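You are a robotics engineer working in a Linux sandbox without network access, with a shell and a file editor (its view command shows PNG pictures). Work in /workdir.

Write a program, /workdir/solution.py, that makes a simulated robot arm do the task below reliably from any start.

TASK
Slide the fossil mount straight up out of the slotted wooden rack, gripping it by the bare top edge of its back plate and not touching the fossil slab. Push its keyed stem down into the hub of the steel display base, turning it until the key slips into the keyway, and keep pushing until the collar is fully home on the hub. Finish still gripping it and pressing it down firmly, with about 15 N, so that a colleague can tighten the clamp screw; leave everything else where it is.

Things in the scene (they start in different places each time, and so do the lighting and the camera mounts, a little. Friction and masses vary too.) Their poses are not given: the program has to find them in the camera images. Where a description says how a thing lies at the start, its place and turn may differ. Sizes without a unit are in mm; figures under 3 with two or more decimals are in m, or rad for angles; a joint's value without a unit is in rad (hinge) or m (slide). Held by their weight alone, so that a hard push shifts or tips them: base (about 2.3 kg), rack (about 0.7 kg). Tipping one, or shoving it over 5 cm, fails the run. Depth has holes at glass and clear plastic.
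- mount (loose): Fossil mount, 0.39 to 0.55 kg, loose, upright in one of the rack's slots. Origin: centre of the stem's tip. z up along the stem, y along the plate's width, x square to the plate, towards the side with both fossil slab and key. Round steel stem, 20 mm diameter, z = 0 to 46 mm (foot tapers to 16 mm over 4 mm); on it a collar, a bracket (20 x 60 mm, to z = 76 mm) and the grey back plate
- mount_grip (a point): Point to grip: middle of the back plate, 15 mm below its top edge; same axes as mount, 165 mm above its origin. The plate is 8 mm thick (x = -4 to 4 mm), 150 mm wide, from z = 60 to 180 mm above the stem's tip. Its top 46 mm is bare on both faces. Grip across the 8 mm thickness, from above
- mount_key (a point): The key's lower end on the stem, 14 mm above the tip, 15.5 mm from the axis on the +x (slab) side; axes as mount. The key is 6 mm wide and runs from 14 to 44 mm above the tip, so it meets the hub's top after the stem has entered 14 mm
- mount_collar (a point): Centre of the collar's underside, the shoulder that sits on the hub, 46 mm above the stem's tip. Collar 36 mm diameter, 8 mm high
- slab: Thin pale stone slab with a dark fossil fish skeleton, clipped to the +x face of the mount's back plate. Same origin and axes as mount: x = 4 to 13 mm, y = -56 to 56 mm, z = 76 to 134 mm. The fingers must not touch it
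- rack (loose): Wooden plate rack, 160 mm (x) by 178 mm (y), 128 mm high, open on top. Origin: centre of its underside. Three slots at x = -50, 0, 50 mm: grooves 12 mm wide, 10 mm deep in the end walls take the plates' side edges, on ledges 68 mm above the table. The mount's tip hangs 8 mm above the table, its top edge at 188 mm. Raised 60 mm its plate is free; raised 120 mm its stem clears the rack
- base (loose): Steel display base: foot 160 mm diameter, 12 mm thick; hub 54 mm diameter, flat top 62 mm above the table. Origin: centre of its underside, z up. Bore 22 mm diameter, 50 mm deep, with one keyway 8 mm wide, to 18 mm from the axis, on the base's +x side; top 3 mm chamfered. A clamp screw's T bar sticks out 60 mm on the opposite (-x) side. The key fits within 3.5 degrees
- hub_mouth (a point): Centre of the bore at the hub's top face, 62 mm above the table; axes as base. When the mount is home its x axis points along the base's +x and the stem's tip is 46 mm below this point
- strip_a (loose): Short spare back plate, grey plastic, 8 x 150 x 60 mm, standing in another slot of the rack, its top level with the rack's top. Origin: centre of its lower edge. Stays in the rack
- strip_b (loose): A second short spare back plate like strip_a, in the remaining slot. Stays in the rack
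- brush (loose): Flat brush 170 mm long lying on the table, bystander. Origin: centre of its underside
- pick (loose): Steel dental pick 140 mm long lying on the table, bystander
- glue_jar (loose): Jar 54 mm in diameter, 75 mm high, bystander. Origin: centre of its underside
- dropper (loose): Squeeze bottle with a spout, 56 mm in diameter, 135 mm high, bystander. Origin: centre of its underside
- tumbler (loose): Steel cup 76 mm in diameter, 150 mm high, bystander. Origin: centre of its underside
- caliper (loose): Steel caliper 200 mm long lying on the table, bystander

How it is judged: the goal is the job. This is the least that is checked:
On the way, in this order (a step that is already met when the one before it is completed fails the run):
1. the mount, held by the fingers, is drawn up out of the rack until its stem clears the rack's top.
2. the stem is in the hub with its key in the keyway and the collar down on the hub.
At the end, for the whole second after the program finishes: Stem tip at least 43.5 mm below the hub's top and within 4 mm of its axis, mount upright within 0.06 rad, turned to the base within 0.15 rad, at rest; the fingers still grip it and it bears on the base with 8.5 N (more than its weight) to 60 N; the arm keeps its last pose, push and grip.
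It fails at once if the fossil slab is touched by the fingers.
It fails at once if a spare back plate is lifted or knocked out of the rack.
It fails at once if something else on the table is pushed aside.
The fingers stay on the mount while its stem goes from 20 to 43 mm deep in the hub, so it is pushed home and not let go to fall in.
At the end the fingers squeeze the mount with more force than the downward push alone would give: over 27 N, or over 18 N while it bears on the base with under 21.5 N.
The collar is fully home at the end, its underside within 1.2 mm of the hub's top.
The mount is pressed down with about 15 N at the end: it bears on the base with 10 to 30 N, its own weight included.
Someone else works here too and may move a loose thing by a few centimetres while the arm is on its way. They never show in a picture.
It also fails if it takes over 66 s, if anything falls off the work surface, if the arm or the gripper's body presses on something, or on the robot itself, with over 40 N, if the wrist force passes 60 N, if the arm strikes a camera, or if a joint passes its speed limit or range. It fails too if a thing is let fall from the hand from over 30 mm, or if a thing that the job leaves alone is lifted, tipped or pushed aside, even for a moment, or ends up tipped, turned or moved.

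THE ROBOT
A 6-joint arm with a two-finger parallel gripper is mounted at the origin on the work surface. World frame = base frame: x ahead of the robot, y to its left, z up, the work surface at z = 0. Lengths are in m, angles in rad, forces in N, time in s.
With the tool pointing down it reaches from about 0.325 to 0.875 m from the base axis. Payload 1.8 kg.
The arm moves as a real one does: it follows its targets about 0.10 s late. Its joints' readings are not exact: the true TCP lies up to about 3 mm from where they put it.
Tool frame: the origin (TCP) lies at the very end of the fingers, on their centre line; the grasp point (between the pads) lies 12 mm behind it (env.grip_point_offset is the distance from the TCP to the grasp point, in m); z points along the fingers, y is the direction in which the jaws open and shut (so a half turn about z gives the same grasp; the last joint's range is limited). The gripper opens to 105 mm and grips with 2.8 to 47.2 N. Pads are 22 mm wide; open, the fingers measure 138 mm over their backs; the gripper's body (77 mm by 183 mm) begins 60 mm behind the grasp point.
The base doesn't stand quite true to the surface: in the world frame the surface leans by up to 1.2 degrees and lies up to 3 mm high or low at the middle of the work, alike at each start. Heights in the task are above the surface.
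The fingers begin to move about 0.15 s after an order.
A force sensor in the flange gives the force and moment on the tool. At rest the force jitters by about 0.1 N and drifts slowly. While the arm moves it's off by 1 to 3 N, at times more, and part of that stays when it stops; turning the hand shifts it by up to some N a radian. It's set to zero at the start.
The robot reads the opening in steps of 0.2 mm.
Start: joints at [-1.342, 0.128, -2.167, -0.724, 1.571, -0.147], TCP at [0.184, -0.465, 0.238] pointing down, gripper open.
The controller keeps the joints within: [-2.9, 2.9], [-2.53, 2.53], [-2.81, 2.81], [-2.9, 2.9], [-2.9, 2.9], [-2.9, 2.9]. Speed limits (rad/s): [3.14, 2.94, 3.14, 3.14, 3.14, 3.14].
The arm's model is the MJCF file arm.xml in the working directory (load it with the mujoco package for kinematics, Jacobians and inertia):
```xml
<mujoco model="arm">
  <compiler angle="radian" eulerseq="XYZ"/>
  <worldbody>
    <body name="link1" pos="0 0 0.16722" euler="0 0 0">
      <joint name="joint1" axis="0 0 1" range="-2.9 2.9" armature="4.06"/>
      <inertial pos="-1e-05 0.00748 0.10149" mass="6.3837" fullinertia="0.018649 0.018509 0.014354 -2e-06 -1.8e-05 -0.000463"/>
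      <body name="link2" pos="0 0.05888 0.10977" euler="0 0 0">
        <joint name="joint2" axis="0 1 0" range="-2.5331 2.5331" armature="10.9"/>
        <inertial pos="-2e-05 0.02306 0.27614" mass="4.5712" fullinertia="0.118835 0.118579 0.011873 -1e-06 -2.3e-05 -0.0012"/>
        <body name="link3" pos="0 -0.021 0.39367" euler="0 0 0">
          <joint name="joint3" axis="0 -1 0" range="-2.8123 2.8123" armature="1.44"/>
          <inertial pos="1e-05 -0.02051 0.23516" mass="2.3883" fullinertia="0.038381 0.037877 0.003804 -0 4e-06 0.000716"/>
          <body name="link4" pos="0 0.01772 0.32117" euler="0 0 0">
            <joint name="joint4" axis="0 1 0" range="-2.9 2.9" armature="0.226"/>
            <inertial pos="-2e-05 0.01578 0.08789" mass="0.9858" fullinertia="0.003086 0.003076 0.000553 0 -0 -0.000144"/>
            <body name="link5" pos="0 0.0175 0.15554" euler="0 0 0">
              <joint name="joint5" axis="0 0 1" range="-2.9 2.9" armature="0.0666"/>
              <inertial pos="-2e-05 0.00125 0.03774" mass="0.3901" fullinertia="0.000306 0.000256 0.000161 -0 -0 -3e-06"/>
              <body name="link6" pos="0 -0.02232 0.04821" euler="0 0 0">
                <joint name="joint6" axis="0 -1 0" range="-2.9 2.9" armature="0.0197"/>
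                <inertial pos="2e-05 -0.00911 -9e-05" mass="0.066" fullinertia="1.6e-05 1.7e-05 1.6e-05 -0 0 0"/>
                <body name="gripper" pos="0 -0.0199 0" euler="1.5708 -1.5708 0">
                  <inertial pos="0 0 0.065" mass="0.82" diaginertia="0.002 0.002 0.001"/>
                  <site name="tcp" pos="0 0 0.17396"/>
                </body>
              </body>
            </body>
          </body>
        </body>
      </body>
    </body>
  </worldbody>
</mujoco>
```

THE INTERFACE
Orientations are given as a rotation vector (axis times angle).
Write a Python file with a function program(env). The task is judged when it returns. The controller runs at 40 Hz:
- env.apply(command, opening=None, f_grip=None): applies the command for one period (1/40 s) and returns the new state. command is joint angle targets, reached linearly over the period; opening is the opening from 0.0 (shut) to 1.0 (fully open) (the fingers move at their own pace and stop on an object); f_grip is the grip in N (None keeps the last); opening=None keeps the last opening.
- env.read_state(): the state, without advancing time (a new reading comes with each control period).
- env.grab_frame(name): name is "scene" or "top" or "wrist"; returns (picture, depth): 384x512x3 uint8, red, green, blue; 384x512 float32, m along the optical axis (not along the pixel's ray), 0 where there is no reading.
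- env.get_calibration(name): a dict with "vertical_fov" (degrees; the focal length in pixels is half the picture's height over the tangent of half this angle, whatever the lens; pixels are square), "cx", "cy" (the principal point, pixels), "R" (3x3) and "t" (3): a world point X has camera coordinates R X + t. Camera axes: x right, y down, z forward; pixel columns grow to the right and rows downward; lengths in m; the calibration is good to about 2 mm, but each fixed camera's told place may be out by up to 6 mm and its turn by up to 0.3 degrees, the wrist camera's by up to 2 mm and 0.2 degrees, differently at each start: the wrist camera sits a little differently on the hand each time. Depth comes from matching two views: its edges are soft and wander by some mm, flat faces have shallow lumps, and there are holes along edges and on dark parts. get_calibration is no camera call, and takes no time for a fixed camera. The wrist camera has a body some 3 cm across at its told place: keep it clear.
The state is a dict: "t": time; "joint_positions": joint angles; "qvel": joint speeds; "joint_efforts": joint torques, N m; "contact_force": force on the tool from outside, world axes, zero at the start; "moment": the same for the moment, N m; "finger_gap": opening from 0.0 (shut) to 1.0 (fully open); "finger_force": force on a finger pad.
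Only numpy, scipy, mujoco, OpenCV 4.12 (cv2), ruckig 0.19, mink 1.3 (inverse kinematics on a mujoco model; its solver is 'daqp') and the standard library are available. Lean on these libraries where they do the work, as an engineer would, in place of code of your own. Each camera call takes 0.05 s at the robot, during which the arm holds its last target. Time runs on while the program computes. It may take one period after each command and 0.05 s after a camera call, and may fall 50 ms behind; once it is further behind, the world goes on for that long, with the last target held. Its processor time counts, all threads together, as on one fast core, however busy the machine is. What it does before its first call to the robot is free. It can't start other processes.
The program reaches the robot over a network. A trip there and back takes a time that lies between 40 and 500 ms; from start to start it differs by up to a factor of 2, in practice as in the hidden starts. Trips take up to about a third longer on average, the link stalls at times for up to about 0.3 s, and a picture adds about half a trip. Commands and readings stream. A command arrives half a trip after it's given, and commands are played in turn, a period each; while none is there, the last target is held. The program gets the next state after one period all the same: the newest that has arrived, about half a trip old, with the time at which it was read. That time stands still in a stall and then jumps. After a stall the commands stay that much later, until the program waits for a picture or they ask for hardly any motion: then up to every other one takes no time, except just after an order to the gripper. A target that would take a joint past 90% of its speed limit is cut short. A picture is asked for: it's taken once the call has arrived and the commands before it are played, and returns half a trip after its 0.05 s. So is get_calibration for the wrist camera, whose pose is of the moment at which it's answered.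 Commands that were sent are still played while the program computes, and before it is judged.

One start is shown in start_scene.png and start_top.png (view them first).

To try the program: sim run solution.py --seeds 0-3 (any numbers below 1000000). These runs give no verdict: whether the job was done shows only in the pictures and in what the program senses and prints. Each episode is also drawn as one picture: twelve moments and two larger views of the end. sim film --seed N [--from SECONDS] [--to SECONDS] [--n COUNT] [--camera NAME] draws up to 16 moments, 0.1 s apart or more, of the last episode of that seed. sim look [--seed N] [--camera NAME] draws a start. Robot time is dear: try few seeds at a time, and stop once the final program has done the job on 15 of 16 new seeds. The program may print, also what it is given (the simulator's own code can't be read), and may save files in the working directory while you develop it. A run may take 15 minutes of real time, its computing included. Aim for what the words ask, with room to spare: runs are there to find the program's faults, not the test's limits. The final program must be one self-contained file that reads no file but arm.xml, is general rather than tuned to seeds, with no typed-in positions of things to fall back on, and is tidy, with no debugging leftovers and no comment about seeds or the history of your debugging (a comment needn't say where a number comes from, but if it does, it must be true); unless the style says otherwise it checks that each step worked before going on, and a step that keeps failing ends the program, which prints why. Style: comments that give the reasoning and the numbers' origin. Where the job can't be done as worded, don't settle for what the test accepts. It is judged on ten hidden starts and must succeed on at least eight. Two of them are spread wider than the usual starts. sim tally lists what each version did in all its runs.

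View /workdir/start_scene.png

View /workdir/start_top.png

```bash
cd /workdir; ls -la; sim --help; sim run --help; sim look --help; sim film --help; nproc; python -V
```

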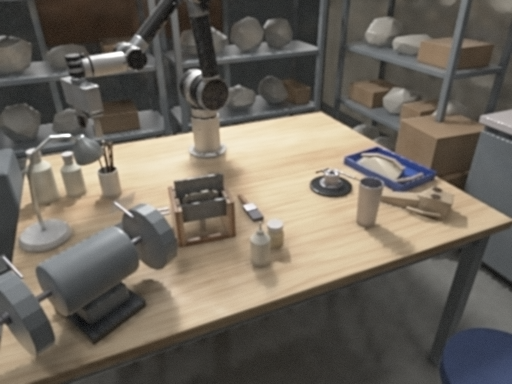

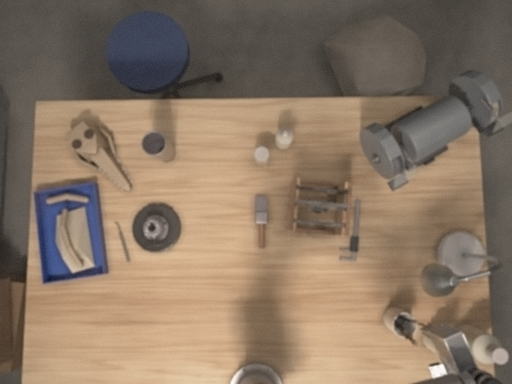

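```text
total 532
drwxr-xr-x  3 agent agent   4096 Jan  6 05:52 .
drwxr-xr-x 23 root  root    4096 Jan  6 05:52 ..
-rw-r--r--  1 agent agent   2089 Jan  1  1970 arm.xml
drwxr-xr-x  2 agent agent   4096 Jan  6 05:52 pics
-rw-r--r--  1 agent agent 268173 Jan  1  1970 start_scene.png
-rw-r--r--  1 agent agent 254375 Jan  1  1970 start_top.png
usage: sim [-h] {run,look,film,tally} ...

positional arguments:
  {run,look,film,tally}

options:
  -h, --help            show this help message and exit
usage: sim run [-h] [--seeds SEEDS] [--film] program

positional arguments:
  program

options:
  -h, --help     show this help message and exit
  --seeds SEEDS
  --film
usage: sim look [-h] [--seed SEED] [--camera CAMERA]

options:
  -h, --help       show this help message and exit
  --seed SEED
  --camera CAMERA
usage: sim film [-h] [--seed SEED] [--from START] [--to STOP] [--n N]
                [--camera CAMERA]

options:
  -h, --help       show this help message and exit
  --seed SEED
  --from START
  --to STOP
  --n N
  --camera CAMERA
4
Python 3.13.15
```

```bash
cd /workdir; for s in 1 2 3 4 5 6; do sim look --seed $s --camera top; done; sim look --seed 1 --camera wrist; sim look --seed 1;  ls pics; sim tally; python -c "import matplotlib; print('mpl')"
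```

```text
picture: /workdir/pics/look_1.png
picture: /workdir/pics/look_2.png
picture: /workdir/pics/look_3.png
picture: /workdir/pics/look_4.png
picture: /workdir/pics/look_5.png
picture: /workdir/pics/look_6.png
picture: /workdir/pics/look_7.png
picture: /workdir/pics/look_8.png
look_1.png
look_2.png
look_3.png
look_4.png
look_5.png
look_6.png
look_7.png
look_8.png
no runs yet
Traceback (most recent call last):
  File "<string>", line 1, in <module>
    import matplotlib; print('mpl')
    ^^^^^^^^^^^^^^^^^
ModuleNotFoundError: No module named 'matplotlib'
```

```bash
cd /workdir; python -c "
import cv2,numpy as np
I=[cv2.imread(f'pics/look_{i}.png') for i in range(1,9)]
print([i.shape for i in I])
I=[cv2.resize(i,(512,384)) for i in I]
cv2.imwrite('m.png',np.vstack([np.hstack(I[:3]),np.hstack(I[3:6]),np.hstack(I[6:]+[I[0]*0])]))"
```

View /workdir/m.png

```text
[(384, 512, 3), (384, 512, 3), (384, 512, 3), (384, 512, 3), (384, 512, 3), (384, 512, 3), (384, 512, 3), (384, 512, 3)]
```

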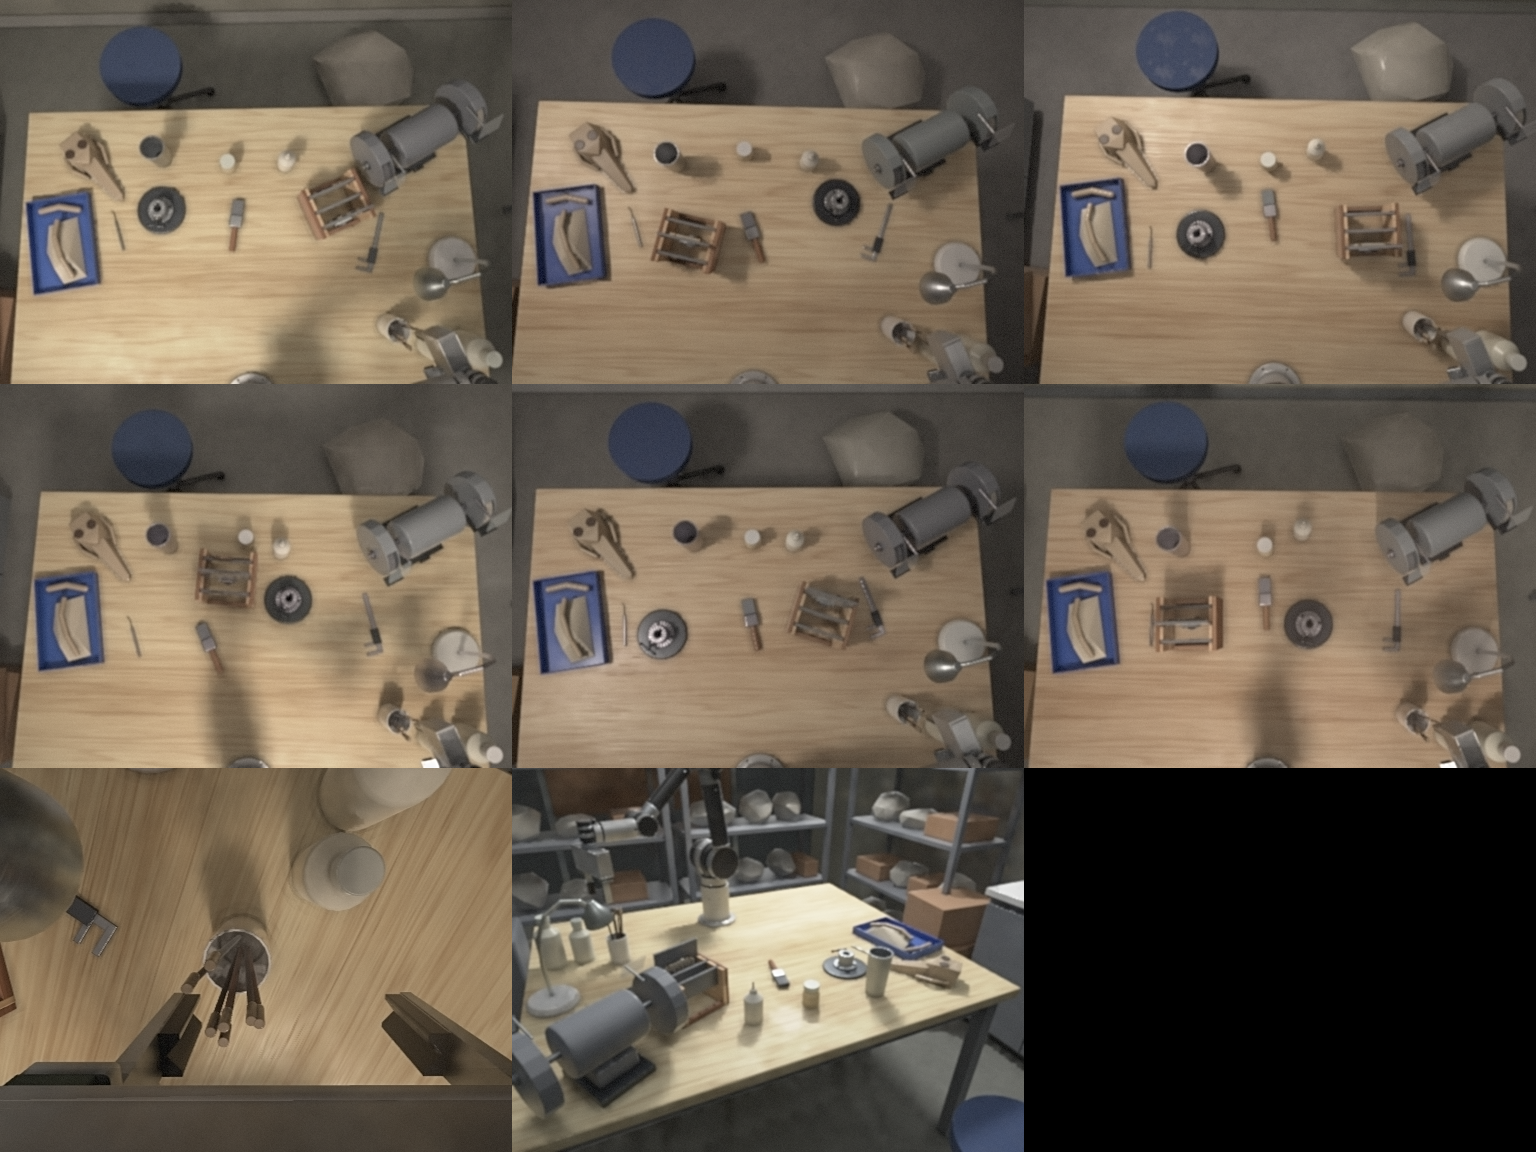

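```bash
cd /workdir; mkdir -p data; cat > probe0.py <<'E'
import numpy as np, pickle, time, os
def program(env):
    s=env.read_state(); print(s, env.grip_point_offset)
    out={'s':s}
    for n in ['top','scene','wrist']:
        out[n]=(env.grab_frame(n),env.get_calibration(n)); print(n,out[n][1],env.read_state()['t'])
    out['top2']=[env.grab_frame('top') for i in range(2)]
    q=np.array(s['joint_positions'])
    for i in range(10):
        s=env.apply(q); print(s['t'],s['joint_positions'],s['contact_force'])
    pickle.dump(out,open(f'data/p0_{len(os.listdir("data"))}.pkl','wb'))
E
sim run probe0.py --seeds 1-2; ls data
```

```text
seed 1: ran (2.9 s)
  peaks (forces smoothed over 0.04 s; joint_speed as a share of its limit): {'wrist_N': 0.01, 'joint_speed': 0.0}
  printed:
    {'t': 0.0, 'joint_positions': array([-1.34169895,  0.12881637, -2.16788175, -0.72374218,  1.57080411,
           -0.14669902]), 'qvel': array([-0.00057827,  0.00087109, -0.00284603,  0.00027805,  0.00302054,
            0.00214845]), 'joint_efforts': array([-1.96231881e-02, -1.69395033e+01,  1.25383885e+01, -3.27731587e+00,
           -2.56248813e-03,  3.98919355e-03]), 'contact_force': array([0., 0., 0.]), 'moment': array([0.01203253, 0.00802123, 0.00453399]), 'finger_force': 0.0, 'finger_gap': 0.9998766135155657} 0.0115
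    top {'vertical_fov': 52.9261486790982, 'cx': 258.45421686197255, 'cy': 194.68073182318744, 'R': array([[-0.02000284, -0.99978464,  0.00552732],
           [-0.98853217,  0.01894945, -0.14981681],
           [ 0.14967981, -0.0084607 , -0.98869832]]), 't': array([-0.0151654 ,  0.6348804 ,  1.19216112])} 0.1583
    scene {'vertical_fov': 51.46943518760745, 'cx': 256.8870966740022, 'cy': 190.30011785438765, 'R': array([[ 0.41282738,  0.91080231,  0.00356387],
           [ 0.44885693, -0.20003964, -0.87092572],
           [-0.79252824,  0.36114165, -0.49140177]]), 't': array([-0.2378723 , -0.18317023,  1.80446101])} 0.425
    wrist {'vertical_fov': 67.54718646832646, 'cx': 259.06299322197395, 'cy': 191.58624089427997, 'R': array([[-9.30469960e-01, -3.66368134e-01,  2.12191595e-04],
           [-3.53663142e-01,  8.98353825e-01,  2.60543255e-01],
           [-9.56453691e-02,  2.42352627e-01, -9.65462152e-01]]), 't': array([0.01909027, 0.44873186, 0.52661841])} 0.775
    1.25 [-1.34169991  0.12881445 -2.16788253 -0.72374224  1.57080474 -0.14669924] [ 0.09947475 -0.28358412  0.22229246]
    1.275 [-1.34169878  0.12881483 -2.1678829  -0.72373977  1.57080179 -0.14669934] [-0.05588566 -0.04712713  0.13888393]
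    1.275 [-1.34169878  0.12881483 -2.1678829  -0.72373977  1.57080179 -0.14669934] [-0.05588566 -0.04712713  0.13888393]
    1.3 [-1.34169846  0.12881449 -2.16788344 -0.7237417   1.57080199 -0.14669927] [-0.02569668 -0.26801453  0.03889351]
    1.3167 [-1.34169806  0.12881365 -2.16788363 -0.72374108  1.57080308 -0.14669919] [-0.05131134 -0.14321434 -0.00848034]
    1.3417 [-1.34169967  0.12881509 -2.16788325 -0.72374161  1.5708019  -0.14670014] [-0.00277897 -0.0541701   0.23908262]
    1.3917 [-1.34169951  0.12881502 -2.1678831  -0.72374163  1.57080365 -0.14670101] [ 0.14664254 -0.45883963  0.04458999]
    1.4167 [-1.34169983  0.12881726 -2.16788301 -0.7237404   1.57080422 -0.14669994] [ 0.04407807  0.10568126 -0.14131611]
    1.45 [-1.34169764  0.12881549 -2.16788051 -0.7237422   1.57080387 -0.14670061] [ 0.05906275  0.09121197 -0.16067268]
    1.4667 [-1.34169803  0.12881601 -2.16788169 -0.72374141  1.57080411 -0.14670122] [0.14485206 0.19576411 0.09600344]
seed 2: ran (2.66 s)
  peaks (forces smoothed over 0.04 s; joint_speed as a share of its limit): {'wrist_N': 0.01, 'joint_speed': 0.0}
  printed:
    {'t': 0.0, 'joint_positions': array([-1.34169707,  0.12881641, -2.16788085, -0.72374092,  1.57080259,
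           -0.1466979 ]), 'qvel': array([-0.00093634, -0.0009217 ,  0.001432  ,  0.00143358,  0.0016292 ,
           -0.0024684 ]), 'joint_efforts': array([-2.05571210e-02, -1.69433635e+01,  1.25360499e+01, -3.27805353e+00,
           -7.00440005e-03, -3.24349739e-03]), 'contact_force': array([0., 0., 0.]), 'moment': array([-0.00018471,  0.00174806,  0.0013182 ]), 'finger_force': 0.0, 'finger_gap': 0.9998766135155657} 0.0115
    top {'vertical_fov': 52.9261486790982, 'cx': 258.45421686197255, 'cy': 194.68073182318744, 'R': array([[ 0.01424802, -0.99924163,  0.03623761],
           [-0.98930525, -0.01934922, -0.14457088],
           [ 0.14516241, -0.03379021, -0.98883067]]), 't': array([-0.05301189,  0.64024277,  1.19802698])} 0.225
    scene {'vertical_fov': 51.46943518760745, 'cx': 256.8870966740022, 'cy': 190.30011785438765, 'R': array([[ 0.38857501,  0.92105428, -0.02585488],
           [ 0.46215161, -0.2190945 , -0.85930989],
           [-0.79713572,  0.32195747, -0.51080136]]), 't': array([-0.20388465, -0.20284646,  1.82385694])} 0.375
    wrist {'vertical_fov': 67.54718646832646, 'cx': 259.06299322197395, 'cy': 191.58624089427997, 'R': array([[-9.30469866e-01, -3.66368370e-01,  2.12250926e-04],
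           [-3.53663338e-01,  8.98353694e-01,  2.60543439e-01],
           [-9.56455516e-02,  2.42352754e-01, -9.65462102e-01]]), 't': array([0.01909064, 0.44873604, 0.52661593])} 0.6667
    1.0333 [-1.34169936  0.12881442 -2.16788171 -0.72374119  1.57080383 -0.14670013] [ 0.30830585  0.10199456 -0.0245181 ]
    1.0583 [-1.34169866  0.12881518 -2.1678819  -0.72374163  1.57080266 -0.14669848] [-0.19223548 -0.07696481 -0.09605735]
    1.0917 [-1.34169973  0.12881615 -2.1678821  -0.72373861  1.57080476 -0.14670108] [-0.14840592 -0.03719654  0.32947904]
    1.1083 [-1.3416993   0.12881547 -2.16788153 -0.72374108  1.57080413 -0.14669901] [ 0.12680433  0.04959463 -0.16882336]
    1.1333 [-1.3417001   0.12881561 -2.16788218 -0.72374022  1.57080516 -0.14670102] [ 0.04458819  0.01751703 -0.06827705]
    1.1583 [-1.34169653  0.12881564 -2.16788007 -0.72374313  1.57080575 -0.14669965] [ 0.0385664  -0.02690385  0.14951833]
    1.1833 [-1.34169936  0.1288127  -2.16788284 -0.7237426   1.57080232 -0.14670143] [ 0.20010226 -0.15273171 -0.23563088]
    1.2083 [-1.3416994   0.12881562 -2.16788316 -0.72374037  1.5708048  -0.14669908] [-0.32516385 -0.08281243  0.03062668]
    1.2333 [-1.34169971  0.12881444 -2.16788309 -0.72374078  1.57080174 -0.14670138] [-0.14621519  0.09452857 -0.08841217]
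    1.2583 [-1.34169877  0.12881352 -2.167882   -0.72374156  1.57080293 -0.14670063] [-0.08999054 -0.04038493  0.17787313]
seed 1 drawn, picture: /workdir/pics/film_2_1.png
seed 2 drawn, picture: /workdir/pics/film_2_2.png
2 run
p0_0.pkl
p0_1.pkl
```

```bash
cd /workdir; cat > util.py <<'E'
import numpy as np, cv2, pickle, mujoco
def cloud(depth,c):
    f=192/np.tan(np.radians(c['vertical_fov'])/2)
    v,u=np.mgrid[:384,:512]
    P=np.stack([(u-c['cx'])/f*depth,(v-c['cy'])/f*depth,depth],-1)
    return (P-c['t'])@c['R']
def col(z,lo,hi,valid=None):
    im=cv2.applyColorMap(np.uint8(np.clip((z-lo)/(hi-lo),0,1)*255),cv2.COLORMAP_TURBO)
    if valid is not None: im[~valid]=0
    return im
m=mujoco.MjModel.from_xml_path('arm.xml'); d=mujoco.MjData(m)
def fk(q):
    d.qpos[:]=q; mujoco.mj_kinematics(m,d); return d.site_xpos[0].copy(), d.site_xmat[0].reshape(3,3).copy()
E
python -c "
from util import *
rows=[]
for i in range(2):
    o=pickle.load(open(f'data/p0_{i}.pkl','rb'))
    r=[]
    for n in ['top','scene','wrist']:
        (im,dp),c=o[n]; P=cloud(dp,c); r.append(col(P[...,2],-.02,.3,dp>0))
        print(n,-c['R'].T@c['t'])
    rows.append(np.hstack(r))
    p,R=fk(o['s']['joint_positions']); print(p,R); print('cam in tool',R.T@(-c['R'].T@c['t']-p), R.T@c['R'].T)
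(im,dp),c=o['top'];P=cloud(dp,c)
z=col(P[...,2],-.02,.22,dp>0)[140:290,110:400]
rows.append(cv2.resize(z,(1536,795),interpolation=0))
cv2.imwrite('m.png',np.vstack(rows))
"
```

View /workdir/m.png

```text
top [ 4.60242361e-01 -1.01902420e-04  1.27912731e+00]
scene [ 1.62683181 -0.44385809  0.75204923]
wrist [ 0.22683322 -0.5237563   0.39150844]
[ 0.1833925  -0.46454655  0.23758299] [[ 3.67010234e-01 -9.30216780e-01 -4.81023258e-04]
 [-9.30214452e-01 -3.67010404e-01  2.10635334e-03]
 [-2.13590576e-03 -3.25598444e-04 -9.99997666e-01]]
cam in tool [ 0.07069218 -0.01872882 -0.1540707 ] [[-6.91263450e-04 -9.66016150e-01 -2.58480794e-01]
 [ 9.99999617e-01 -8.06414170e-04  3.39467874e-04]
 [-5.36374024e-04 -2.58480461e-01  9.66016337e-01]]
top [ 0.44885389 -0.01710626  1.27388728]
scene [ 1.61050374 -0.47165268  0.72803541]
wrist [ 0.22683145 -0.52375327  0.39151203]
[ 0.18339192 -0.46454671  0.23758288] [[ 3.67009528e-01 -9.30217059e-01 -4.79447080e-04]
 [-9.30214732e-01 -3.67009695e-01  2.10630054e-03]
 [-2.13527842e-03 -3.27043629e-04 -9.99997667e-01]]
cam in tool [ 0.07068886 -0.01872915 -0.15407433] [[-6.90758181e-04 -9.66016037e-01 -2.58481215e-01]
 [ 9.99999617e-01 -8.06284828e-04  3.40938346e-04]
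 [-5.37761392e-04 -2.58480881e-01  9.66016224e-01]]
```

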